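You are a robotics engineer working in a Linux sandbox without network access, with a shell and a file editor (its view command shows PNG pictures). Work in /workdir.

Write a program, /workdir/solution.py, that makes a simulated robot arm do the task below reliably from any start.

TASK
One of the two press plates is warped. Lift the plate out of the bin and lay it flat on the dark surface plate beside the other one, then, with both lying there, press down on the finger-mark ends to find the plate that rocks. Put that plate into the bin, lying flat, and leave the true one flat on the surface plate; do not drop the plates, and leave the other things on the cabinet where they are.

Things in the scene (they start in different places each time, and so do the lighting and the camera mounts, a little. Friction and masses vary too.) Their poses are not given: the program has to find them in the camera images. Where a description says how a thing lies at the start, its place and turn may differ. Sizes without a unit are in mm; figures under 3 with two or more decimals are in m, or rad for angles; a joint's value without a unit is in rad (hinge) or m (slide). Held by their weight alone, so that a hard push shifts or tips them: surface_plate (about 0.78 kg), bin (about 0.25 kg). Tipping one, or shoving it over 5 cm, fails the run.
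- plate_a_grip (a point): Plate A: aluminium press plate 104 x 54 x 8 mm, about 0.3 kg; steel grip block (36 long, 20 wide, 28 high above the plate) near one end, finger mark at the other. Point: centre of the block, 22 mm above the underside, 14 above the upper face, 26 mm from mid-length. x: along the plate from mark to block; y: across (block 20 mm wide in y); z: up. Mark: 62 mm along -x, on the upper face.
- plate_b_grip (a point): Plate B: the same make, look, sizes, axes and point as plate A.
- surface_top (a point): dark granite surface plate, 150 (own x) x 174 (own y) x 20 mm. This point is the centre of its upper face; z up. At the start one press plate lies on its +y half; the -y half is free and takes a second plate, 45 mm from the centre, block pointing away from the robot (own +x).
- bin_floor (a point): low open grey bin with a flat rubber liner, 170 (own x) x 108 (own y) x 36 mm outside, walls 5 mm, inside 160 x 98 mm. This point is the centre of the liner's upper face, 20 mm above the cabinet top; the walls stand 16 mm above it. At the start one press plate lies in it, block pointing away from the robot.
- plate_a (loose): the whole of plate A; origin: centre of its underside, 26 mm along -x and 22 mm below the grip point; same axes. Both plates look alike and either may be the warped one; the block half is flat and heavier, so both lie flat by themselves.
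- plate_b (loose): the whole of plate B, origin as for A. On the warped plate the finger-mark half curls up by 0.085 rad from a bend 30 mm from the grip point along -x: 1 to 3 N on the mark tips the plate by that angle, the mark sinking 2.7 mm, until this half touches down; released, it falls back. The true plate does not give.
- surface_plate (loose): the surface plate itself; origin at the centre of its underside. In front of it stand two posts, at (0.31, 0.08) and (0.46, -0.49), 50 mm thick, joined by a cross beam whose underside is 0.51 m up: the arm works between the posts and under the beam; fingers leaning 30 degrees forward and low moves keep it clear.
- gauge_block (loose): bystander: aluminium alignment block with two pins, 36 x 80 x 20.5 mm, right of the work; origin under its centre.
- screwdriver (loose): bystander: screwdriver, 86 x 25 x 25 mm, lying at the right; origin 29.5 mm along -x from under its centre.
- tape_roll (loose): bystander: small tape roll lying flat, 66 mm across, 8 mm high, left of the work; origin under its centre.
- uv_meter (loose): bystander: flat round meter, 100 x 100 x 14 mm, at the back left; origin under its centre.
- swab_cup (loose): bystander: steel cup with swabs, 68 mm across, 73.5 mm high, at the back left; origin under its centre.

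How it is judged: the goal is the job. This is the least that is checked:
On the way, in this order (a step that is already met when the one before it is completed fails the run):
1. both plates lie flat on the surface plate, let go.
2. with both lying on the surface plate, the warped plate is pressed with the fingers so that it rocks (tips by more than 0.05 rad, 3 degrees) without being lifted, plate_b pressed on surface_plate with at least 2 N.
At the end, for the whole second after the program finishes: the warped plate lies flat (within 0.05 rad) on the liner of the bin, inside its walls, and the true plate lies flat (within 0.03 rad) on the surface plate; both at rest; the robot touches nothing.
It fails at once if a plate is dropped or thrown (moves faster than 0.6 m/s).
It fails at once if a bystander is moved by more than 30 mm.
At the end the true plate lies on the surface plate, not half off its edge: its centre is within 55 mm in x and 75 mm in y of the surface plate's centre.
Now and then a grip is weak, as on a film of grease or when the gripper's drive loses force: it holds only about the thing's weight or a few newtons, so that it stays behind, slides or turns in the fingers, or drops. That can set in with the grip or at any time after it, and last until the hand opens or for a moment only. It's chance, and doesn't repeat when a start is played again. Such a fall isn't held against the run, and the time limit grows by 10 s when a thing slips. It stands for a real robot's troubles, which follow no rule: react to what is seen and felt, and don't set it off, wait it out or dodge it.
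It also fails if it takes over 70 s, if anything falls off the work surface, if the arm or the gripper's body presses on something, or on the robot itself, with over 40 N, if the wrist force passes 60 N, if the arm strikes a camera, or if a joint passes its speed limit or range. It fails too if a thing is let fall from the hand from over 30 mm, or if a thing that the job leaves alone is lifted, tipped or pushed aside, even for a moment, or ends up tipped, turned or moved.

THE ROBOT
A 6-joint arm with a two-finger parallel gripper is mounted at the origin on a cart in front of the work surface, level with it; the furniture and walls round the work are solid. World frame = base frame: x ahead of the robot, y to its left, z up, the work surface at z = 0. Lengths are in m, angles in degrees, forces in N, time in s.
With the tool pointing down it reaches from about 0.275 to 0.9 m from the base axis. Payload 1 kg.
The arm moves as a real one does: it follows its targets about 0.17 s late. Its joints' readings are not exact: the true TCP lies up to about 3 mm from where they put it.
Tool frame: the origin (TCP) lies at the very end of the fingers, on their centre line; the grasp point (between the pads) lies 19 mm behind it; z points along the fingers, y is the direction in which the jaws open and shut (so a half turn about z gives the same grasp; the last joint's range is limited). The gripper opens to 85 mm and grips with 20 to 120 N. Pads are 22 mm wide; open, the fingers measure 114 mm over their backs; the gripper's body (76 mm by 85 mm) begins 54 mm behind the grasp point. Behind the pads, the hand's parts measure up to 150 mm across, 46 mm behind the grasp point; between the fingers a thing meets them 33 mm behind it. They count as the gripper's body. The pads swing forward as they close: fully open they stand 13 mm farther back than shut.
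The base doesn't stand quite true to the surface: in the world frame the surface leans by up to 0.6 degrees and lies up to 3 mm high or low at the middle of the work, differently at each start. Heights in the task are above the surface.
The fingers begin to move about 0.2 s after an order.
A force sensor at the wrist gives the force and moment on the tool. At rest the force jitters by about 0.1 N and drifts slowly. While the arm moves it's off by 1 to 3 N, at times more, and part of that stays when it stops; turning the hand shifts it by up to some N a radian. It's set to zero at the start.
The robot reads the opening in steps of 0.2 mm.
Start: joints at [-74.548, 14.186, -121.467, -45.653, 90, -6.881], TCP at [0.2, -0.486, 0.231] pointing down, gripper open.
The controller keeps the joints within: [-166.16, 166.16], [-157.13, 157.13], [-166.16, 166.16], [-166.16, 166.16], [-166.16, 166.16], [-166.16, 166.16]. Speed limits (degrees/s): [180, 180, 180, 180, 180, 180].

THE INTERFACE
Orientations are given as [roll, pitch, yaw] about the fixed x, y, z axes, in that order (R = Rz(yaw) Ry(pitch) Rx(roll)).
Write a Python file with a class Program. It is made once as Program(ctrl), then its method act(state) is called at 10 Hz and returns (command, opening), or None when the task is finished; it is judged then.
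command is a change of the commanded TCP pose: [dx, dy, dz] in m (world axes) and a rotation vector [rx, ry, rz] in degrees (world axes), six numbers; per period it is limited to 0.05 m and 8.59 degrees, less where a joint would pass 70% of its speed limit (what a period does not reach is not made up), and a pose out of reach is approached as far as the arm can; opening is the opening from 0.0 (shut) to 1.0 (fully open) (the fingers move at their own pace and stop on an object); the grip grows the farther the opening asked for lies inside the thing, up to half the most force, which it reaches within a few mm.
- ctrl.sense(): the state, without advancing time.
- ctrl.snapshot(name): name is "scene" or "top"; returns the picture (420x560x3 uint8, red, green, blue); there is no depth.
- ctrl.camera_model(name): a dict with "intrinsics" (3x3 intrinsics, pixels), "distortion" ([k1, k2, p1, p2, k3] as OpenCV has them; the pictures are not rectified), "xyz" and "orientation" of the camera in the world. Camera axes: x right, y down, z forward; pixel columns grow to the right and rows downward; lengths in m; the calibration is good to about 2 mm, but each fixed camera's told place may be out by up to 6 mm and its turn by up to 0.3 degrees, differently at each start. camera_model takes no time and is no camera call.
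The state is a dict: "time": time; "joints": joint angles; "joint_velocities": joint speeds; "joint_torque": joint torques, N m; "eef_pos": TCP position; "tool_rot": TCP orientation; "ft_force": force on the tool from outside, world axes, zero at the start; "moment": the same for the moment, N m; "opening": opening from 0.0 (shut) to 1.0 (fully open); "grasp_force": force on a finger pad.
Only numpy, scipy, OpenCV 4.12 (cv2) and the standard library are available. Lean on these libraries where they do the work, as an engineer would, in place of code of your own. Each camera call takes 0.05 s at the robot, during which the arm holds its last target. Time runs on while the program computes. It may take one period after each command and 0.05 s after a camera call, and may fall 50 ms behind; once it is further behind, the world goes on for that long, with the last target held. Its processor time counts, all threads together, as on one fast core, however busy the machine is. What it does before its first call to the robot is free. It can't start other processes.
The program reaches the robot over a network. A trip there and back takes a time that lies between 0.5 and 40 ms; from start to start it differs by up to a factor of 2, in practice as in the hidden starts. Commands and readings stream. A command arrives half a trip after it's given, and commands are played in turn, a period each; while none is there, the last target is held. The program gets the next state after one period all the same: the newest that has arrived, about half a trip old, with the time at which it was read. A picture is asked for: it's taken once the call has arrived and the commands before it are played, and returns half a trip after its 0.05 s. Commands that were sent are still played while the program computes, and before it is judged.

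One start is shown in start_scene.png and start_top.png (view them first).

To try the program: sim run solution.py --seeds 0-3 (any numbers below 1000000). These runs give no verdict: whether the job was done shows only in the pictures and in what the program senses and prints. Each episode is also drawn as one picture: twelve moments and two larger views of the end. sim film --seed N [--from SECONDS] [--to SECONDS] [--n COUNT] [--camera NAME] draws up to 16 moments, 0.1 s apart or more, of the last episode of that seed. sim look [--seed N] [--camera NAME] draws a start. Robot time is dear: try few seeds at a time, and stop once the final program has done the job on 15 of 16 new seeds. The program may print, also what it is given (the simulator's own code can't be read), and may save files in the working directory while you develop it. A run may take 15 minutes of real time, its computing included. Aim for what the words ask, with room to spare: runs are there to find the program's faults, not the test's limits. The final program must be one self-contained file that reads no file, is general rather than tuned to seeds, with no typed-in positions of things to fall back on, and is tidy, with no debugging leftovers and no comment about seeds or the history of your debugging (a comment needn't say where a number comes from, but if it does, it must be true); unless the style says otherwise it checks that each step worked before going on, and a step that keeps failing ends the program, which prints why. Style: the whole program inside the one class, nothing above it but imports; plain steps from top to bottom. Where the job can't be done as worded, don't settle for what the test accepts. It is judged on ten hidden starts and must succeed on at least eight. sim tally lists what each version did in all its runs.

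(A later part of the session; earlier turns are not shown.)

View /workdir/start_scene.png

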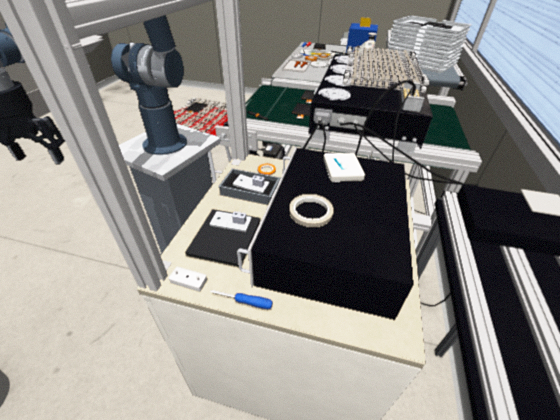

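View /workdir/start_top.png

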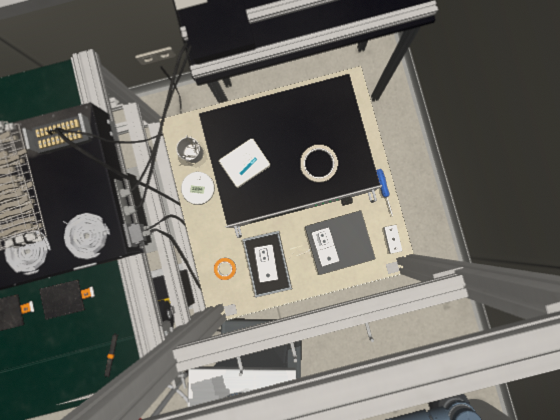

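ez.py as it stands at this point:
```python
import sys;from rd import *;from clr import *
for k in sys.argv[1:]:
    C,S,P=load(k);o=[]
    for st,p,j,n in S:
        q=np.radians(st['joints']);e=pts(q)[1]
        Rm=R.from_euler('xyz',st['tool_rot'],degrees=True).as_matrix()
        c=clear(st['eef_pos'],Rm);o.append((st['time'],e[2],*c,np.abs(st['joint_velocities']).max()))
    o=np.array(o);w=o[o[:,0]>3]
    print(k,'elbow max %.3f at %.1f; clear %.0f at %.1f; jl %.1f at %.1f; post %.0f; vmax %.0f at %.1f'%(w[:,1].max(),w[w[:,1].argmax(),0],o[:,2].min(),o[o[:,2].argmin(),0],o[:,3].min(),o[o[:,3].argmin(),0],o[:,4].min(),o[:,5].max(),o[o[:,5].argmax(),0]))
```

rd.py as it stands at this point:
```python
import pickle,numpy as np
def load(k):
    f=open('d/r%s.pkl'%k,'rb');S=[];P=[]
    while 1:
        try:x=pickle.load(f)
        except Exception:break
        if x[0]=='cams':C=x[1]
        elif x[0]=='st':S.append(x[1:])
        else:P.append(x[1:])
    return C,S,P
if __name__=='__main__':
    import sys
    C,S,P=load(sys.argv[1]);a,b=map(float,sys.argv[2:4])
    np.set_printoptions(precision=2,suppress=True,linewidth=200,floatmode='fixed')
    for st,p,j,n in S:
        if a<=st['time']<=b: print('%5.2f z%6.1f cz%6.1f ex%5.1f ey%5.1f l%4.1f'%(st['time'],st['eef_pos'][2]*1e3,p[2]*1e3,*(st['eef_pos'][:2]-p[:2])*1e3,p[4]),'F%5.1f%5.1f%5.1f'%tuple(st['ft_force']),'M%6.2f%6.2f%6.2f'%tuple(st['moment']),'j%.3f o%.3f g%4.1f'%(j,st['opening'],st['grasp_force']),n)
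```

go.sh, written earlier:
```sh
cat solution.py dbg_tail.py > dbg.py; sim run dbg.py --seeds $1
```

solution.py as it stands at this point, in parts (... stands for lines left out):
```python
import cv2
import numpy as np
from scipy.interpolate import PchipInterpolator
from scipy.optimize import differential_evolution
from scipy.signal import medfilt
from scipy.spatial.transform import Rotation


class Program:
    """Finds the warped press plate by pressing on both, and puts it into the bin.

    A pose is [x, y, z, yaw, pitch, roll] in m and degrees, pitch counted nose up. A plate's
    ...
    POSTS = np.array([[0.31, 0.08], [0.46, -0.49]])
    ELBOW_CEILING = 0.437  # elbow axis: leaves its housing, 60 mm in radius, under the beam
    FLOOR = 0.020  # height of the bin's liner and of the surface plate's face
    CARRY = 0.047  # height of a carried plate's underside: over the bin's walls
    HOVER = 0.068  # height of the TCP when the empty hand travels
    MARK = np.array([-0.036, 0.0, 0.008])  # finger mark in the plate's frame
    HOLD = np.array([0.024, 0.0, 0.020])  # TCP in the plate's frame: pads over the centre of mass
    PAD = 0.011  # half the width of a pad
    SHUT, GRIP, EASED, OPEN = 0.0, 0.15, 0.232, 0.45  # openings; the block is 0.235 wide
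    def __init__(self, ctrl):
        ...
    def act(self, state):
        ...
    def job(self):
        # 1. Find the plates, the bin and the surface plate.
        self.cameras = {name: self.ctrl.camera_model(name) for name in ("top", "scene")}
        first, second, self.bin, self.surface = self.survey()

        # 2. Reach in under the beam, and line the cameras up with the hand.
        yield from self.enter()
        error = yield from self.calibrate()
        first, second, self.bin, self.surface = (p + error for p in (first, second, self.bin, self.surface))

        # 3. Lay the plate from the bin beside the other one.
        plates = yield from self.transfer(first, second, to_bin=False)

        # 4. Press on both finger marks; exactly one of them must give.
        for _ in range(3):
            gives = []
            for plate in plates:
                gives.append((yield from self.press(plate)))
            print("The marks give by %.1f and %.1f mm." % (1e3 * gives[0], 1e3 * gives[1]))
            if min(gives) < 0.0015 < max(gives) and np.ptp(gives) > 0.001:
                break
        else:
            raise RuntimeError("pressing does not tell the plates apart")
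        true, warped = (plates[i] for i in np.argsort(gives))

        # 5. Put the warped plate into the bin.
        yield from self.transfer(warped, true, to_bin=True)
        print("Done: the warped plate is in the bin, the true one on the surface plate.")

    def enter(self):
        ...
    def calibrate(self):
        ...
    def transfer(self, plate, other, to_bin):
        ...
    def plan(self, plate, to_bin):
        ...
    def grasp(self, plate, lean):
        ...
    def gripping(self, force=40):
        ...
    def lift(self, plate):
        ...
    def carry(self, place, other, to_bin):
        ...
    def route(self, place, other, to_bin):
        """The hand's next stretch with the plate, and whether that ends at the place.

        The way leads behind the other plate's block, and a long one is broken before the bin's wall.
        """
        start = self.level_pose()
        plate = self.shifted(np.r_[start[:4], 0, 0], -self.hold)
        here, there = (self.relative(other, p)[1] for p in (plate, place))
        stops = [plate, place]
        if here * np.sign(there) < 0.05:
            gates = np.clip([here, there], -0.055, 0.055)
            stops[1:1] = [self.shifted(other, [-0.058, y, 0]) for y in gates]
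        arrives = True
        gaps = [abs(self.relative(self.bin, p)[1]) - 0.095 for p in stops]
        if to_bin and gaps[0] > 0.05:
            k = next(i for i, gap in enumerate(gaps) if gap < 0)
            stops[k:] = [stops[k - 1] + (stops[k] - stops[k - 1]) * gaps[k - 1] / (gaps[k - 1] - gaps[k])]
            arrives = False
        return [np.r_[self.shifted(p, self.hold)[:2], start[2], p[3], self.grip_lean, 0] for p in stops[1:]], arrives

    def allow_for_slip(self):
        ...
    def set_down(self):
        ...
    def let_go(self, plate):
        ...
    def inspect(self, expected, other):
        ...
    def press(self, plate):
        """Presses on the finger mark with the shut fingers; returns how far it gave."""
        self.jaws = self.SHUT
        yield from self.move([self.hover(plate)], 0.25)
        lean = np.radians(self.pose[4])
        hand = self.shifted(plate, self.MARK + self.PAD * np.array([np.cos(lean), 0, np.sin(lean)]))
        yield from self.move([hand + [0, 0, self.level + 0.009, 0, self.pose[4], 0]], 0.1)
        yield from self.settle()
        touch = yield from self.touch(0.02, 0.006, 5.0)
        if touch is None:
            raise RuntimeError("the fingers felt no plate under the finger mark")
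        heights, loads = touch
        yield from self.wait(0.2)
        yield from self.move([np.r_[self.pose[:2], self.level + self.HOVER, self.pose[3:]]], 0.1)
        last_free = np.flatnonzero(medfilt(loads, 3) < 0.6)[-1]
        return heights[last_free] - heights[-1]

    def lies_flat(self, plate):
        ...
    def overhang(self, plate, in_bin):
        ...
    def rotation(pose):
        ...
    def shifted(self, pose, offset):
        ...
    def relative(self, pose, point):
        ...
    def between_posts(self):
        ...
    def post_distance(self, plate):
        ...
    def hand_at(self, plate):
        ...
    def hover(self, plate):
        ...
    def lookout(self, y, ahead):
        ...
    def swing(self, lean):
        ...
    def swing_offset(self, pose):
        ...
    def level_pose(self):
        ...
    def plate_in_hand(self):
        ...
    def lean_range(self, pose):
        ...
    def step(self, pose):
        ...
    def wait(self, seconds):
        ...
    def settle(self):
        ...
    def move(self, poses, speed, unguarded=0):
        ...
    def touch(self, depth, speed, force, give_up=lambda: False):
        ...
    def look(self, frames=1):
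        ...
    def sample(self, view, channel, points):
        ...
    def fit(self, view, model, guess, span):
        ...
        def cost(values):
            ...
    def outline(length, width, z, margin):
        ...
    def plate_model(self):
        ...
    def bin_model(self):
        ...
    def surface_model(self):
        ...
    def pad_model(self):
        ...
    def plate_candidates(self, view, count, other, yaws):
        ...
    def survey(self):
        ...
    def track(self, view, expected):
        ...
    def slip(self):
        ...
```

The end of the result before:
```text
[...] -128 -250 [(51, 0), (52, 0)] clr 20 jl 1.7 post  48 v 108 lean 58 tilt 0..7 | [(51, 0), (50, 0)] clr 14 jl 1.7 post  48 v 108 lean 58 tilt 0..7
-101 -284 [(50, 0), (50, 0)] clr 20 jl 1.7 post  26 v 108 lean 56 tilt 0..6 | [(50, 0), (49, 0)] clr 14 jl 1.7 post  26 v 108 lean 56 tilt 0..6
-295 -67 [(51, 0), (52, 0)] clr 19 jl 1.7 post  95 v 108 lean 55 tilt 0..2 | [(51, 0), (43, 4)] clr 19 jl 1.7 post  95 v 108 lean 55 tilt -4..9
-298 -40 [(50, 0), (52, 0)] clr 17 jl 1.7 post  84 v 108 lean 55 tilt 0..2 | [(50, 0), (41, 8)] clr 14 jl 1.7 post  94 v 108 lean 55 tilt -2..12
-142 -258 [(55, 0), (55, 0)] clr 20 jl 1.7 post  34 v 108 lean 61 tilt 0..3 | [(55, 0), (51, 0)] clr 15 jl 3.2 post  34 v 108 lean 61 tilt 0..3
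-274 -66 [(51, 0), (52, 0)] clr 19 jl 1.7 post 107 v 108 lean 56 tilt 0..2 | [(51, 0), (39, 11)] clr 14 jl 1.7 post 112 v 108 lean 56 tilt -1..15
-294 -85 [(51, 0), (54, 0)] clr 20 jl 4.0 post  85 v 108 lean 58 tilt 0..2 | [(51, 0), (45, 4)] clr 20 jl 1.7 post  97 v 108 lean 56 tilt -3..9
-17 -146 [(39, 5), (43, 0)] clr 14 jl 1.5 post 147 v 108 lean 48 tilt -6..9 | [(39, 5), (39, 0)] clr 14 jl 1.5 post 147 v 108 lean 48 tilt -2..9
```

```bash
cd /workdir; python3 - <<'E'
s=open('solution.py').read()
s=s.replace("stops[1:1] = [self.shifted(other, [-0.058, y, 0]) for y in gates]","stops[1:1] = [self.shifted(other, [-0.060, y, 0]) for y in gates]\n            for stop in stops[1:3]:\n                stop[3] = np.interp(stop[1], *np.transpose(sorted([plate[[1, 3]].tolist(), place[[1, 3]].tolist()])))")
s=s.replace("""            stops[1:1] = [self.shifted(other, [-0.060, y, 0]) for y in gates]
            for stop in stops[1:3]:
                stop[3] = np.interp(stop[1], *np.transpose(sorted([plate[[1, 3]].tolist(), place[[1, 3]].tolist()])))""","""            stops[1:1] = [self.shifted(other, [-0.060, y, 0]) for y in gates]
            for stop in stops[1:3]:  # on the right, pointing less to the left lowers the elbow
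                stop[3] -= np.interp(stop[1], [-0.25, -0.15], [10, 0])""")
open('solution.py','w').write(s)
E
python3 dry.py | sed -n '5p;10,11p'; sh go.sh 1,3,4,5 2>&1 | grep -v "drawn"
```

```text
-31 -266 [(40, 12), (47, -4)] clr 14 jl 1.4 post  46 v 108 lean 56 tilt -3..16 | [(40, 12), (46, -2)] clr 14 jl 1.4 post  46 v 108 lean 56 tilt -2..16
-35 -260 [(41, 11), (49, -2)] clr 14 jl 1.5 post  43 v 108 lean 59 tilt -1..16 | [(41, 11), (50, -3)] clr 14 jl 1.4 post  43 v 108 lean 59 tilt -2..16
-35 -258 [(32, 20), (47, -9)] clr 14 jl 1.1 post  59 v 108 lean 56 tilt -8..24 | [(32, 20), (44, -7)] clr 14 jl 1.2 post  59 v 108 lean 56 tilt -6..24
seed 1: ran (39.38 s, 0.22 s of it while the program computed)
  peaks (forces smoothed over 0.04 s; joint_speed as a share of its limit): {'wrist_N': 7.75, 'joint_speed': 0.59}
  printed:
    log 561352
    DBG calib 0.76 [ 6.5 -6.2]
    DBG lift: slide 1.3 turn -0.6 before [4.60902244e-04 1.01543469e+00]
    DBG tilt 4.0
    DBG moved [ 0.1 -0.7  0. ] [ 0.   0.  -0.1]
    DBG track 0.59 0.6 [ 0.1 -0.3  0.  -0.2  0.   0. ] [-0.7  0.5 -0.3  0.  -1.3  0.9]
    DBG track 0.63 0.64 [ 0.2 -0.8  0.  -0.5  0.   0. ] [-0.7  0.2 -1.5  0.  -0.5  0.7]
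    The marks give by 0.2 and 3.0 mm.
    DBG lift: slide 0.7 turn 2.5 before [ 1.36426754e-03 -1.65942459e+00]
    DBG tilt 0.0
    DBG moved [0.5 0.  0.1] [ 0.1 -0.   0.3]
    DBG track 0.63 0.65 [ 1.1 -0.8  0.  -0.6  0.   0. ] [-0.8  0.9 -1.4  0.  -0.5  1.8]
    DBG track 0.6 0.61 [ 1.7  0.4  0.  -0.2  0.   0. ] [-0.3 -0.1  1.5  0.  -1.5  1.4]
    Done: the warped plate is in the bin, the true one on the surface plate.
seed 3: ran (42.38 s, 0.18 s of it while the program computed)
  peaks (forces smoothed over 0.04 s; joint_speed as a share of its limit): {'wrist_N': 8.08, 'joint_speed': 0.59}
  printed:
    log 537791
    DBG calib 0.72 [3.7 6.1]
    DBG lift: slide 0.8 turn -0.2 before [-7.14375121e-05  5.01894735e-01]
    DBG tilt 3.0
    DBG moved [ 0.4 -0.2  0. ] [ 0.   0.  -0.2]
    DBG track 0.6 0.6 [ 0.   0.   0.  -0.2  0.   0. ] [ 0.2  0.  -0.1  0.   0.3  0.1]
    DBG track 0.6 0.64 [ 1.4  0.2  0.  -0.2  0.   0. ] [-0.1  0.7  2.7  0.  -0.7  2.1]
    The marks give by 3.2 and 0.1 mm.
    DBG lift: slide -0.2 turn -2.0 before [-0.00135003  0.94754956]
    DBG allow: slide 0.7 turn 1.2
    DBG tilt 0.0
    DBG moved [0.3 0.3 0.1] [-0.  -0.1 -0. ]
    DBG track 0.61 0.62 [ 0.1 -0.1  0.   0.3  0.   0. ] [ 0.   0.4 -0.5  0.   0.3  0.3]
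    DBG track 0.59 0.6 [ 0.7 -0.2  0.  -0.7  0.   0. ] [ 0.   0.1  0.5  0.  -0.8  0.7]
    Done: the warped plate is in the bin, the true one on the surface plate.
seed 4: ran (38.39 s, 0.17 s of it while the program computed)
  peaks (forces smoothed over 0.04 s; joint_speed as a share of its limit): {'wrist_N': 8.49, 'joint_speed': 0.59}
  printed:
    log 560243
    DBG calib 0.7 [ 8.1 -2.4]
    DBG lift: slide -1.2 turn -1.2 before [ 0.00309249 -1.28523691]
    DBG tilt 0.0
    DBG moved [ 0.1 -0.1 -0.1] [-0.1  0.2 -0.1]
    DBG track 0.53 0.54 [-0.2  0.2  0.  -0.7  0.   0. ] [-0.2  0.2  1.6  0.  -0.5  1.7]
    DBG track 0.6 0.61 [ 1.9 -1.2  0.   0.2  0.   0. ] [-0.6  0.3  0.1  0.  -2.   1.2]
    The marks give by 0.5 and 2.8 mm.
    DBG lift: slide 0.6 turn -0.2 before [-7.38757766e-04 -1.11879308e+00]
    DBG allow: slide 1.5 turn -2.0
    DBG tilt 1.2
    DBG moved [ 0.6 -0.  -0.1] [ 0.2 -0.3  0.1]
    DBG track 0.58 0.59 [0.6 0.  0.  0.1 0.  0. ] [-0.8  0.3  0.2  0.  -1.9  1.2]
    DBG track 0.65 0.68 [ 1.1 -1.6  0.  -0.3  0.   0. ] [-1.3  1.  -0.   0.  -2.9  2.3]
    Done: the warped plate is in the bin, the true one on the surface plate.
seed 5: ran (46.98 s, 0.12 s of it while the program computed)
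  peaks (forces smoothed over 0.04 s; joint_speed as a share of its limit): {'wrist_N': 9.15, 'joint_speed': 0.59}
  printed:
    log 526913
    DBG calib 0.72 [3.7 0.2]
    DBG lift: slide 0.3 turn 0.4 before [-0.00131305 -0.87363282]
    DBG tilt 10.5
    DBG moved [ 0.   0.2 -0.3] [ 0.1  0.2 -0. ]
    DBG track 0.57 0.62 [ 0.4 -0.7  0.   0.8  0.   0. ] [-1.   0.6 -3.1  0.  -0.9  0.6]
    DBG track 0.62 0.67 [-2.2 -0.9  0.  -1.2  0.   0. ] [-1.2  1.1 -1.9  0.  -1.4  2. ]
    The marks give by 3.1 and 0.2 mm.
    DBG lift: slide -1.5 turn -3.0 before [0.0039147  0.70147748]
    DBG allow: slide 1.8 turn -1.7
    DBG tilt -4.1
    DBG moved [ 1.4  0.4 -0.4] [-0.2  0.   0. ]
    DBG track 0.57 0.62 [ 0.9 -1.   0.   1.2  0.   0. ] [-0.9  0.4 -3.3  0.  -0.4 -0.2]
    DBG track 0.58 0.59 [ 3.3  0.4  0.  -0.7  0.   0. ] [-0.   0.4  1.2  0.  -2.   2.5]
    Done: the warped plate is in the bin, the true one on the surface plate.
4 run
```

View /workdir/pics/film_31_5.png

```bash
cd /workdir; ls pics; python3 ez.py 561352 537791 560243 526913; python3 rd.py 526913 15 20.5;python3 rd.py 526913 41.5 45
```

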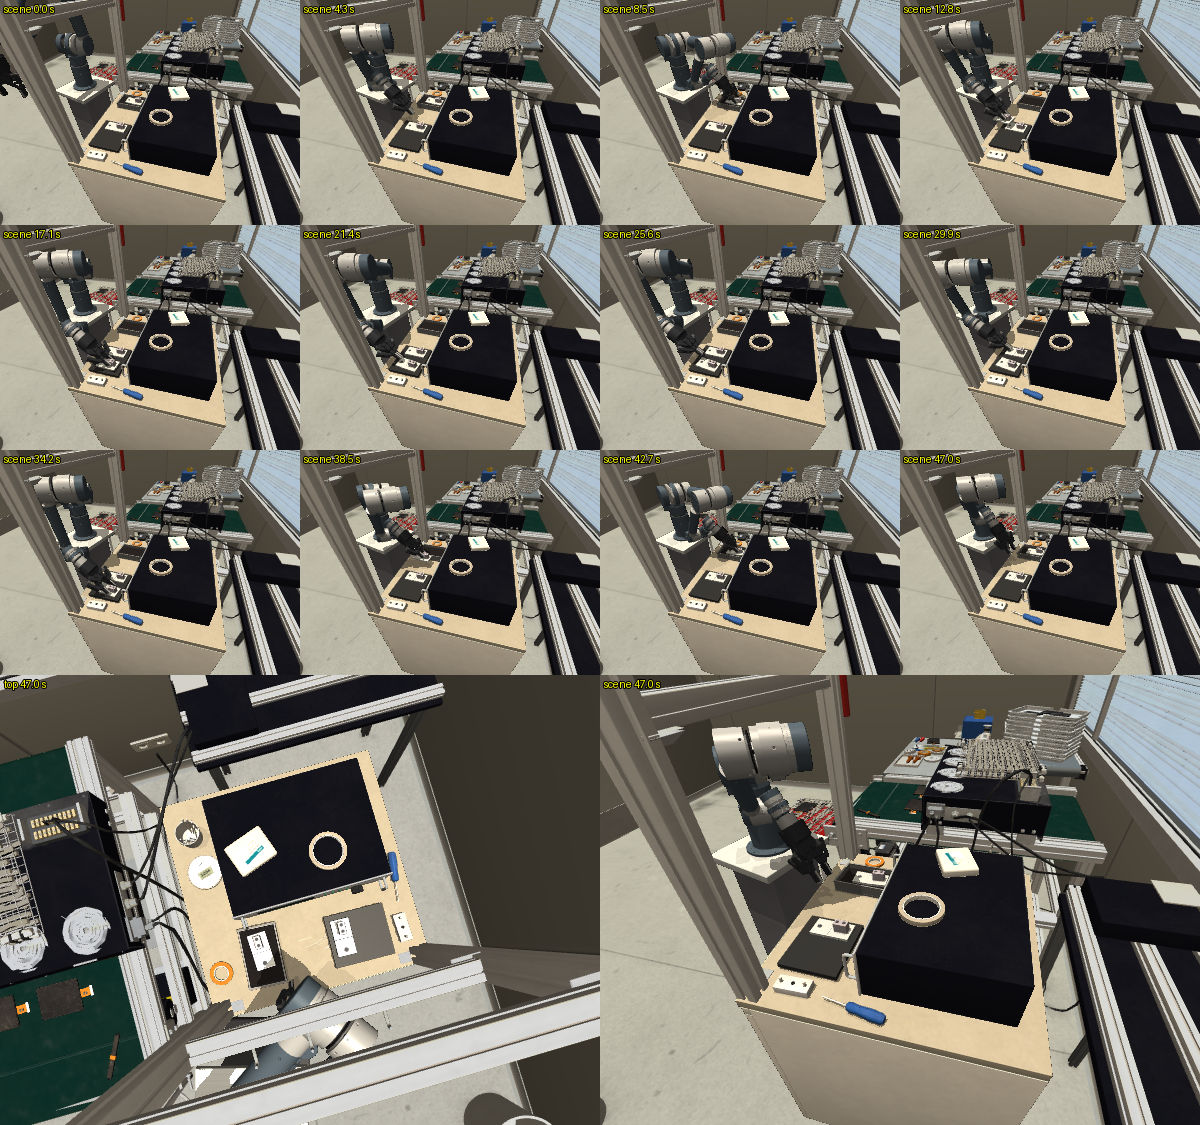

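```text
film_10_0.png
film_23_0.png
film_27_0.png
film_27_1.png
film_27_2.png
film_27_3.png
film_31_1.png
film_31_3.png
film_31_4.png
film_31_5.png
film_9_0.png
part_0_0.png
561352 elbow max 0.437 at 13.7; clear 14 at 32.9; jl 1.0 at 8.5; post 127; vmax 106 at 1.6
537791 elbow max 0.434 at 34.1; clear 19 at 14.4; jl 0.8 at 8.7; post 116; vmax 106 at 1.5
560243 elbow max 0.437 at 33.9; clear 15 at 10.4; jl 1.0 at 27.7; post 99; vmax 106 at 1.6
526913 elbow max 0.437 at 15.0; clear 19 at 12.5; jl 0.8 at 43.1; post 47; vmax 107 at 1.6
15.03 z  60.3 cz  58.3 ex -0.5 ey  0.5 l50.6 F -5.0 -2.6 -6.5 M -0.43  1.35  0.10 j0.150 o0.221 g62.9 transfer/set_down/touch
15.13 z  60.0 cz  57.1 ex -0.5 ey  0.4 l50.6 F -5.0 -3.1 -6.3 M -0.42  1.37  0.11 j0.150 o0.221 g62.9 transfer/set_down/touch
15.23 z  60.1 cz  55.9 ex -0.4 ey  0.1 l50.6 F -5.4 -3.1 -6.4 M -0.43  1.37  0.11 j0.150 o0.221 g62.9 transfer/set_down/touch
15.33 z  60.4 cz  54.7 ex -0.0 ey -0.3 l50.6 F -5.0 -2.9 -6.9 M -0.43  1.37  0.11 j0.150 o0.221 g62.9 transfer/set_down/touch
15.43 z  59.1 cz  53.5 ex  0.0 ey -0.3 l50.6 F -4.7 -2.8 -6.7 M -0.43  1.35  0.10 j0.150 o0.221 g62.9 transfer/set_down/touch
15.53 z  56.6 cz  52.3 ex -0.3 ey  0.1 l50.6 F -5.4 -2.5 -6.9 M -0.44  1.35  0.10 j0.150 o0.221 g62.9 transfer/set_down/touch
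15.63 z  54.7 cz  51.1 ex -0.5 ey  0.2 l50.6 F -5.1 -3.3 -7.1 M -0.43  1.38  0.10 j0.150 o0.221 g62.9 transfer/set_down/touch
15.73 z  53.6 cz  49.9 ex -0.4 ey  0.3 l50.6 F -4.8 -3.1 -6.9 M -0.44  1.35  0.10 j0.150 o0.221 g62.9 transfer/set_down/touch
15.83 z  52.4 cz  48.7 ex -0.5 ey  0.3 l50.6 F -4.4 -3.5 -6.5 M -0.43  1.35  0.11 j0.150 o0.221 g62.9 transfer/set_down/touch
15.93 z  51.2 cz  47.5 ex -0.5 ey  0.3 l50.6 F -5.4 -3.0 -6.5 M -0.43  1.36  0.10 j0.150 o0.221 g62.9 transfer/set_down/touch
16.03 z  50.0 cz  46.3 ex -0.5 ey  0.4 l50.6 F -5.0 -2.9 -6.6 M -0.43  1.36  0.10 j0.150 o0.221 g62.9 transfer/set_down/touch
16.13 z  48.8 cz  45.1 ex -0.5 ey  0.3 l50.6 F -4.8 -3.3 -6.5 M -0.43  1.36  0.10 j0.150 o0.221 g62.9 transfer/set_down/touch
16.23 z  47.7 cz  43.9 ex -0.5 ey  0.4 l50.6 F -5.0 -2.8 -6.9 M -0.44  1.36  0.10 j0.150 o0.221 g62.9 transfer/set_down/touch
16.33 z  46.5 cz  42.7 ex -0.5 ey  0.3 l50.6 F -5.0 -3.2 -6.4 M -0.44  1.35  0.09 j0.150 o0.221 g62.9 transfer/set_down/touch
16.43 z  45.6 cz  41.5 ex -0.4 ey  0.4 l50.6 F -4.7 -3.2 -5.5 M -0.38  1.27  0.10 j0.150 o0.221 g63.0 transfer/set_down/touch
16.53 z  45.5 cz  44.5 ex -0.1 ey  0.3 l50.6 F -5.4 -3.0 -2.7 M -0.29  1.12  0.13 j0.150 o0.221 g63.3 transfer/set_down/touch
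16.63 z  45.3 cz  44.5 ex  0.2 ey  0.2 l50.6 F -6.0 -2.9  0.5 M -0.21  0.93  0.14 j0.232 o0.221 g63.6 transfer/set_down/wait
16.73 z  45.3 cz  44.5 ex  0.3 ey  0.2 l50.6 F -5.8 -2.6  1.0 M -0.14  0.91  0.16 j0.232 o0.221 g63.6 transfer/set_down/wait
16.83 z  45.2 cz  44.5 ex  0.3 ey  0.2 l50.6 F -5.6 -2.5  1.2 M -0.12  0.86  0.16 j0.232 o0.221 g63.6 transfer/set_down/wait
16.93 z  43.4 cz  44.3 ex -0.4 ey -0.4 l50.6 F -4.3 -4.2 -4.8 M -0.44  1.25  0.01 j0.232 o0.231 g 8.2 transfer/set_down
17.03 z  42.9 cz  43.7 ex -0.9 ey  0.1 l50.6 F -4.5 -3.1 -5.4 M -0.43  1.26  0.08 j0.232 o0.231 g 7.7 transfer/set_down
17.13 z  42.7 cz  42.8 ex -1.4 ey  0.1 l50.6 F -5.1 -3.4 -6.0 M -0.43  1.33  0.08 j0.232 o0.231 g 7.7 transfer/set_down
17.23 z  42.8 cz  41.6 ex -1.7 ey  0.1 l50.6 F -4.8 -3.2 -6.4 M -0.42  1.34  0.11 j0.232 o0.231 g 7.7 transfer/set_down
17.33 z  42.9 cz  40.1 ex -1.9 ey  0.4 l50.6 F -4.8 -3.1 -6.0 M -0.43  1.36  0.10 j0.232 o0.231 g 7.7 transfer/set_down
17.43 z  42.9 cz  38.4 ex -2.2 ey  0.6 l50.6 F -5.1 -2.9 -6.6 M -0.43  1.38  0.11 j0.232 o0.231 g 7.7 transfer/set_down
17.53 z  43.0 cz  36.7 ex -1.8 ey  0.2 l50.6 F -4.9 -3.1 -6.1 M -0.44  1.31  0.09 j0.232 o0.231 g 7.7 transfer/set_down
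17.63 z  41.7 cz  35.0 ex -1.5 ey  0.1 l50.6 F -5.0 -3.3 -4.5 M -0.38  1.13  0.09 j0.232 o0.231 g 7.9 transfer/set_down
17.73 z  39.2 cz  33.3 ex -1.6 ey  0.3 l50.6 F -4.4 -3.7 -5.1 M -0.40  1.03 -0.00 j0.232 o0.231 g 8.0 transfer/set_down
17.83 z  38.9 cz  31.9 ex -1.1 ey  0.4 l50.6 F -5.4 -3.4 -1.5 M -0.26  0.72  0.09 j0.232 o0.231 g 8.6 transfer/set_down
17.93 z  38.0 cz  38.0 ex -0.2 ey  0.5 l50.6 F -4.1 -4.3  0.9 M -0.23  0.28  0.02 j0.232 o0.231 g 9.2 transfer/set_down
18.03 z  37.2 cz  38.0 ex  0.6 ey  0.6 l50.6 F -3.5 -3.7  3.5 M -0.22 -0.05 -0.06 j0.450 o0.231 g10.3 transfer/let_go/wait
18.13 z  37.1 cz  38.0 ex  0.6 ey  0.6 l50.6 F -5.0 -4.0  2.8 M -0.20  0.15  0.00 j0.450 o0.231 g10.6 transfer/let_go/wait
18.23 z  37.2 cz  38.0 ex  0.4 ey  0.5 l50.6 F -4.3 -3.1 -1.9 M -0.25  0.62  0.09 j0.450 o0.231 g 9.5 transfer/let_go/wait
18.33 z  36.1 cz  40.6 ex -0.7 ey  0.3 l50.6 F -5.6 -2.7 -4.1 M -0.38  1.00  0.10 j0.450 o0.330 g 0.0 transfer/let_go/move
18.43 z  36.9 cz  48.1 ex -0.6 ey  0.6 l50.6 F -4.4 -2.9 -3.8 M -0.39  0.97  0.10 j0.450 o0.449 g 0.0 transfer/let_go/move
18.53 z  38.1 cz  57.0 ex -0.7 ey  0.5 l50.6 F -4.3 -3.5 -5.0 M -0.40  1.00  0.10 j0.450 o0.449 g 0.0 transfer/let_go/move
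18.63 z  42.1 cz  61.6 ex  3.2 ey  1.2 l51.1 F -5.6 -3.1 -5.1 M -0.41  1.03  0.09 j0.450 o0.449 g 0.0 transfer/let_go/move
18.73 z  49.5 cz  65.3 ex 18.7 ey  3.6 l52.2 F -4.4 -3.6 -4.1 M -0.40  1.00  0.10 j0.450 o0.449 g 0.0 transfer/let_go/move
18.83 z  57.4 cz  67.6 ex 39.7 ey  7.4 l53.3 F -4.2 -2.7 -3.9 M -0.38  0.93  0.10 j0.450 o0.449 g 0.0 transfer/let_go/move
18.93 z  60.7 cz  68.2 ex 49.9 ey  7.0 l53.8 F -4.2 -1.8 -4.8 M -0.39  0.96  0.09 j0.450 o0.449 g 0.0 transfer/let_go/move
19.03 z  64.1 cz  68.6 ex 50.2 ey  0.4 l53.7 F -4.6 -2.0 -4.6 M -0.39  0.97  0.09 j0.450 o0.449 g 0.0 transfer/let_go/move
19.13 z  65.6 cz  68.8 ex 46.0 ey -7.7 l53.3 F -5.0 -2.7 -4.6 M -0.41  1.02  0.08 j0.450 o0.449 g 0.0 transfer/let_go/move
19.23 z  66.5 cz  68.9 ex 40.6 ey-14.0 l52.6 F -4.0 -3.4 -4.7 M -0.42  1.04  0.07 j0.450 o0.449 g 0.0 transfer/let_go/move
19.33 z  67.3 cz  68.9 ex 33.9 ey-16.6 l52.7 F -5.5 -3.6 -5.0 M -0.41  1.03  0.07 j0.450 o0.449 g 0.0 transfer/let_go/move
19.43 z  68.0 cz  68.9 ex 26.0 ey-15.2 l53.0 F -4.5 -3.9 -3.6 M -0.40  1.04  0.07 j0.450 o0.449 g 0.0 transfer/let_go/move
19.53 z  70.7 cz  68.9 ex 17.4 ey-11.2 l53.1 F -4.5 -3.1 -5.3 M -0.38  1.00  0.08 j0.450 o0.449 g 0.0 transfer/let_go/move
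19.63 z  71.3 cz  68.9 ex  9.2 ey -6.6 l53.1 F -5.1 -0.9 -5.5 M -0.35  1.03  0.10 j0.450 o0.449 g 0.0 transfer/let_go/settle
19.73 z  70.9 cz  68.9 ex  3.8 ey -3.3 l53.1 F -5.0 -2.4 -3.9 M -0.34  1.01  0.09 j0.450 o0.449 g 0.0 transfer/let_go/settle
19.83 z  70.2 cz  68.9 ex  1.3 ey -1.3 l53.1 F -4.9 -2.7 -4.2 M -0.36  1.04  0.08 j0.450 o0.449 g 0.0 transfer/let_go/settle
19.93 z  69.9 cz  68.9 ex -3.5 ey  1.4 l53.3 F -4.6 -3.3 -4.4 M -0.37  1.03  0.08 j0.000 o0.449 g 0.0 press/move
20.43 z  69.2 cz  68.9 ex-14.8 ey  7.2 l53.8 F -4.8 -3.0 -4.5 M -0.37  1.03  0.08 j0.000 o0.449 g 0.0 press/move
41.52 z  41.2 cz  38.1 ex -0.6 ey  0.4 l44.2 F -4.4 -4.6 -5.6 M -0.62  1.16  0.13 j0.150 o0.218 g62.9 transfer/set_down/touch
41.62 z  40.8 cz  39.8 ex -0.4 ey  0.5 l44.2 F -6.1 -4.7 -2.5 M -0.51  0.87  0.12 j0.150 o0.218 g63.3 transfer/set_down/touch
41.73 z  40.6 cz  39.8 ex -0.2 ey  0.7 l44.2 F -6.5 -4.8 -0.1 M -0.41  0.58  0.10 j0.232 o0.218 g63.6 transfer/set_down/wait
41.83 z  40.6 cz  39.8 ex -0.1 ey  0.7 l44.2 F -6.6 -4.5  0.4 M -0.33  0.53  0.15 j0.232 o0.218 g63.7 transfer/set_down/wait
41.92 z  40.5 cz  39.8 ex -0.1 ey  0.7 l44.2 F -6.5 -4.3  0.5 M -0.28  0.49  0.19 j0.232 o0.218 g63.7 transfer/set_down/wait
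42.02 z  39.8 cz  39.4 ex -0.3 ey  0.5 l44.2 F -6.5 -4.2 -3.0 M -0.33  0.92  0.29 j0.232 o0.231 g 8.3 transfer/set_down
42.12 z  39.7 cz  38.4 ex  0.1 ey  0.5 l44.2 F -5.4 -3.9 -3.1 M -0.37  0.85  0.22 j0.232 o0.231 g 7.7 transfer/set_down
42.23 z  39.7 cz  37.2 ex  0.5 ey  0.7 l44.2 F -5.5 -3.8 -2.9 M -0.37  0.84  0.22 j0.232 o0.231 g 7.7 transfer/set_down
42.33 z  39.7 cz  36.2 ex  0.9 ey  0.7 l44.2 F -5.4 -3.7 -2.8 M -0.37  0.81  0.21 j0.232 o0.231 g 7.7 transfer/set_down
42.42 z  38.7 cz  35.8 ex  0.4 ey  0.7 l44.2 F -6.5 -5.1 -2.5 M -0.47  0.79  0.10 j0.232 o0.231 g 7.9 transfer/set_down
42.52 z  38.2 cz  35.8 ex  0.2 ey  0.7 l44.2 F -3.3 -6.2  1.2 M -0.50 -0.02 -0.24 j0.232 o0.231 g 8.0 transfer/set_down/wait
42.62 z  38.2 cz  35.8 ex  0.2 ey  0.7 l44.2 F -3.6 -6.8  3.9 M -0.46 -0.27 -0.30 j0.232 o0.231 g 8.8 transfer/set_down/wait
42.73 z  38.2 cz  35.8 ex  0.2 ey  0.7 l44.2 F -3.7 -7.1  4.8 M -0.43 -0.34 -0.32 j0.232 o0.231 g 9.0 transfer/set_down/wait
42.83 z  38.2 cz  35.8 ex  0.2 ey  0.7 l44.2 F -3.9 -7.3  5.1 M -0.43 -0.34 -0.32 j0.232 o0.231 g 9.1 transfer/set_down/wait
42.92 z  38.2 cz  38.2 ex  0.2 ey  0.7 l44.2 F -3.7 -7.3  5.1 M -0.44 -0.35 -0.32 j0.232 o0.231 g 9.1 transfer/set_down
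43.02 z  38.2 cz  38.2 ex  0.2 ey  0.7 l44.2 F -3.7 -7.2  5.2 M -0.44 -0.34 -0.33 j0.450 o0.231 g 9.1 transfer/let_go/wait
43.12 z  38.2 cz  38.2 ex  0.2 ey  0.7 l44.2 F -3.9 -7.4  5.2 M -0.43 -0.34 -0.33 j0.450 o0.231 g 9.1 transfer/let_go/wait
43.23 z  38.2 cz  38.2 ex  0.2 ey  0.7 l44.2 F -4.3 -7.0  4.5 M -0.43 -0.19 -0.26 j0.450 o0.231 g 9.0 transfer/let_go/wait
43.33 z  36.1 cz  40.3 ex -0.8 ey  1.6 l43.9 F -4.8 -2.7 -3.7 M -0.43  0.89  0.23 j0.450 o0.330 g 0.0 transfer/let_go/move
43.42 z  36.7 cz  46.6 ex -0.9 ey  1.3 l44.0 F -4.9 -3.9 -4.1 M -0.52  0.89  0.14 j0.450 o0.449 g 0.0 transfer/let_go/move
43.52 z  38.1 cz  55.2 ex -0.8 ey  1.2 l44.2 F -4.2 -3.9 -3.5 M -0.52  0.87  0.12 j0.450 o0.449 g 0.0 transfer/let_go/move
43.62 z  41.9 cz  60.3 ex  0.8 ey  1.5 l44.2 F -4.4 -4.6 -4.5 M -0.53  0.86  0.13 j0.450 o0.449 g 0.0 transfer/let_go/move
43.73 z  48.3 cz  64.2 ex 12.4 ey  3.6 l42.6 F -4.1 -3.7 -3.4 M -0.54  0.86  0.12 j0.450 o0.449 g 0.0 transfer/let_go/move
43.83 z  55.1 cz  67.2 ex 31.3 ey  8.6 l39.6 F -3.8 -3.5 -3.4 M -0.52  0.83  0.12 j0.450 o0.449 g 0.0 transfer/let_go/move
43.92 z  60.1 cz  68.2 ex 42.8 ey 14.7 l37.1 F -3.2 -4.1 -2.5 M -0.53  0.81  0.11 j0.450 o0.449 g 0.0 transfer/let_go/move
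44.02 z  63.7 cz  68.2 ex 41.9 ey 20.0 l35.6 F -4.8 -3.2 -3.0 M -0.51  0.79  0.12 j0.450 o0.449 g 0.0 transfer/let_go/move
44.12 z  66.4 cz  68.2 ex 37.2 ey 25.6 l34.1 F -4.4 -5.2 -2.1 M -0.49  0.77  0.13 j0.450 o0.449 g 0.0 transfer/let_go/move
44.23 z  67.7 cz  68.2 ex 32.7 ey 31.4 l32.8 F -4.3 -4.3 -2.7 M -0.46  0.74  0.14 j0.450 o0.449 g 0.0 transfer/let_go/move
44.33 z  68.0 cz  68.2 ex 28.6 ey 36.4 l31.8 F -4.3 -5.4 -1.4 M -0.44  0.72  0.13 j0.450 o0.449 g 0.0 transfer/let_go/move
44.42 z  68.0 cz  68.2 ex 23.8 ey 39.8 l31.4 F -5.4 -4.5 -3.2 M -0.43  0.71  0.15 j0.450 o0.449 g 0.0 transfer/let_go/move
44.52 z  68.2 cz  68.2 ex 18.6 ey 40.8 l31.3 F -4.5 -2.9 -3.1 M -0.40  0.69  0.13 j0.450 o0.449 g 0.0 transfer/let_go/move
44.62 z  68.3 cz  68.2 ex 13.2 ey 39.1 l31.5 F -3.6 -4.1 -1.3 M -0.37  0.70  0.14 j0.450 o0.449 g 0.0 transfer/let_go/move
44.73 z  68.2 cz  68.2 ex  8.4 ey 34.6 l31.3 F -2.7 -4.1 -2.2 M -0.35  0.69  0.13 j0.450 o0.449 g 0.0 transfer/let_go/move
44.83 z  68.3 cz  68.2 ex  4.8 ey 27.5 l30.3 F -2.5 -4.0 -3.0 M -0.33  0.68  0.13 j0.450 o0.449 g 0.0 transfer/let_go/move
44.92 z  69.0 cz  68.2 ex  2.0 ey 18.2 l30.0 F -5.0 -2.9 -1.3 M -0.31  0.69  0.12 j0.450 o0.449 g 0.0 transfer/let_go/move
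```

```bash
cd /workdir; python3 - <<'E'
s=open('solution.py').read()
s=s.replace("""        last_free = np.flatnonzero(medfilt(loads, 3) < 0.6)[-1]
        return heights[last_free] - heights[-1]""","""        contact = np.flatnonzero(median_filter(loads, 3, mode="nearest") < 0.6)[-1] + 1
        return heights[contact] - heights[-1]""").replace("from scipy.signal import medfilt\n","").replace("from scipy.optimize","from scipy.ndimage import median_filter\nfrom scipy.optimize")
s=s.replace("min(gives) < 0.0015 < max(gives)","min(gives) < 0.0012 < max(gives)").replace("returns how far it gave.","returns how far it sank under load.")
open('solution.py','w').write(s)
E
sh go.sh 6-13 2>&1 | grep -v "drawn\|DBG track\|DBG moved\|printed"
```

```text
seed 6: ran (45.53 s, 0.19 s of it while the program computed)
  peaks (forces smoothed over 0.04 s; joint_speed as a share of its limit): {'wrist_N': 8.05, 'joint_speed': 0.59}
    log 544374
    DBG calib 0.55 [2.  3.5]
    No firm grip: opening 19.7 mm, 9 N.
    The plate is not in its place; taking it again.
    DBG lift: slide 0.4 turn -2.5 before [0.00169817 0.26491382]
    DBG tilt 0.0
    The marks give by 0.1 and 2.6 mm.
    DBG lift: slide 0.7 turn 4.4 before [ 6.39111971e-04 -1.52238633e+00]
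    DBG allow: slide 0.0 turn -4.1
    DBG tilt 4.4
    Done: the warped plate is in the bin, the true one on the surface plate.
seed 7: ran (44.17 s, 0.2 s of it while the program computed)
  peaks (forces smoothed over 0.04 s; joint_speed as a share of its limit): {'wrist_N': 8.81, 'joint_speed': 0.59}
    log 544978
    DBG calib 0.74 [1.  1.2]
    DBG lift: slide 0.7 turn 1.0 before [0.00095389 0.46252284]
    The grip changed on the way.
    DBG allow: slide 4.5 turn 1.5
    DBG tilt 4.7
    The marks give by 2.9 and 0.1 mm.
    DBG lift: slide -1.6 turn -0.7 before [ 0.00352803 -0.30216821]
    DBG allow: slide 2.0 turn -1.1
    DBG tilt 0.0
    Done: the warped plate is in the bin, the true one on the surface plate.
seed 8: ran (38.94 s, 0.21 s of it while the program computed)
  peaks (forces smoothed over 0.04 s; joint_speed as a share of its limit): {'wrist_N': 8.23, 'joint_speed': 0.59}
    log 530342
    DBG calib 0.71 [3.9 2.8]
    DBG lift: slide -0.1 turn -1.0 before [-2.13529987e-04  7.02393503e-01]
    DBG tilt 0.0
    The marks give by 2.6 and 0.1 mm.
    DBG lift: slide -0.4 turn -0.7 before [ 0.00074034 -0.07885165]
    DBG allow: slide 0.9 turn -0.9
    DBG tilt 0.0
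    Done: the warped plate is in the bin, the true one on the surface plate.
seed 9: ran (37.6 s, 0.22 s of it while the program computed)
  peaks (forces smoothed over 0.04 s; joint_speed as a share of its limit): {'wrist_N': 7.64, 'joint_speed': 0.59}
    log 533595
    DBG calib 0.73 [-3.3 -2. ]
    DBG lift: slide -0.8 turn -0.4 before [ 5.45885023e-04 -2.96018192e+00]
    DBG tilt 0.0
    The marks give by 0.2 and 2.8 mm.
    DBG lift: slide -0.5 turn -1.5 before [ 0.00184355 -1.23084637]
    DBG tilt 0.0
    Done: the warped plate is in the bin, the true one on the surface plate.
seed 10: ran (38.63 s, 0.21 s of it while the program computed)
  peaks (forces smoothed over 0.04 s; joint_speed as a share of its limit): {'wrist_N': 8.19, 'joint_speed': 0.59}
    log 548762
    DBG calib 0.55 [ 2.5 -2. ]
    DBG lift: slide -1.1 turn -0.7 before [0.00236903 0.31469345]
    DBG tilt 0.0
    The marks give by 0.1 and 2.5 mm.
    DBG lift: slide -0.5 turn -0.2 before [-0.00056621 -0.20439362]
    DBG allow: slide 0.1 turn 0.0
    DBG tilt 3.5
    Done: the warped plate is in the bin, the true one on the surface plate.
seed 11: stopped at 25.79 s: the arm or the gripper's body pressed on something with over 40 N (arm upper on post_rack_c1) (25.79 s, 0.13 s of it while the program computed)
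  peaks (forces smoothed over 0.04 s; joint_speed as a share of its limit): {'wrist_N': 8.28, 'joint_speed': 0.59}
    log 522273
    DBG calib 0.73 [9.4 2.1]
    DBG lift: slide 0.1 turn 4.0 before [-6.72138532e-05 -1.30371578e+00]
    DBG tilt 0.0
    The marks give by 0.1 and 2.6 mm.
seed 12: ran (45.77 s, 0.19 s of it while the program computed)
  peaks (forces smoothed over 0.04 s; joint_speed as a share of its limit): {'wrist_N': 9.43, 'joint_speed': 0.59}
    log 522077
    DBG calib 0.71 [ 3. -4.]
    DBG lift: slide 1.2 turn 0.0 before [ 0.00150588 -0.82190492]
    DBG tilt 18.7
    The marks give by 2.9 and 0.1 mm.
    DBG lift: slide -0.2 turn -1.5 before [-0.00189737 -0.14164193]
    DBG allow: slide -1.1 turn -1.0
    DBG tilt -8.7
    Done: the warped plate is in the bin, the true one on the surface plate.
seed 13: stopped at 7.88 s: the arm or the gripper's body pressed on something with over 40 N (arm upper on post_rack_c1) (7.88 s, 0.08 s of it while the program computed)
  peaks (forces smoothed over 0.04 s; joint_speed as a share of its limit): {'wrist_N': 0.62, 'joint_speed': 0.59}
    log 558384
    DBG calib 0.61 [-0.8 -1.2]
8 run
```

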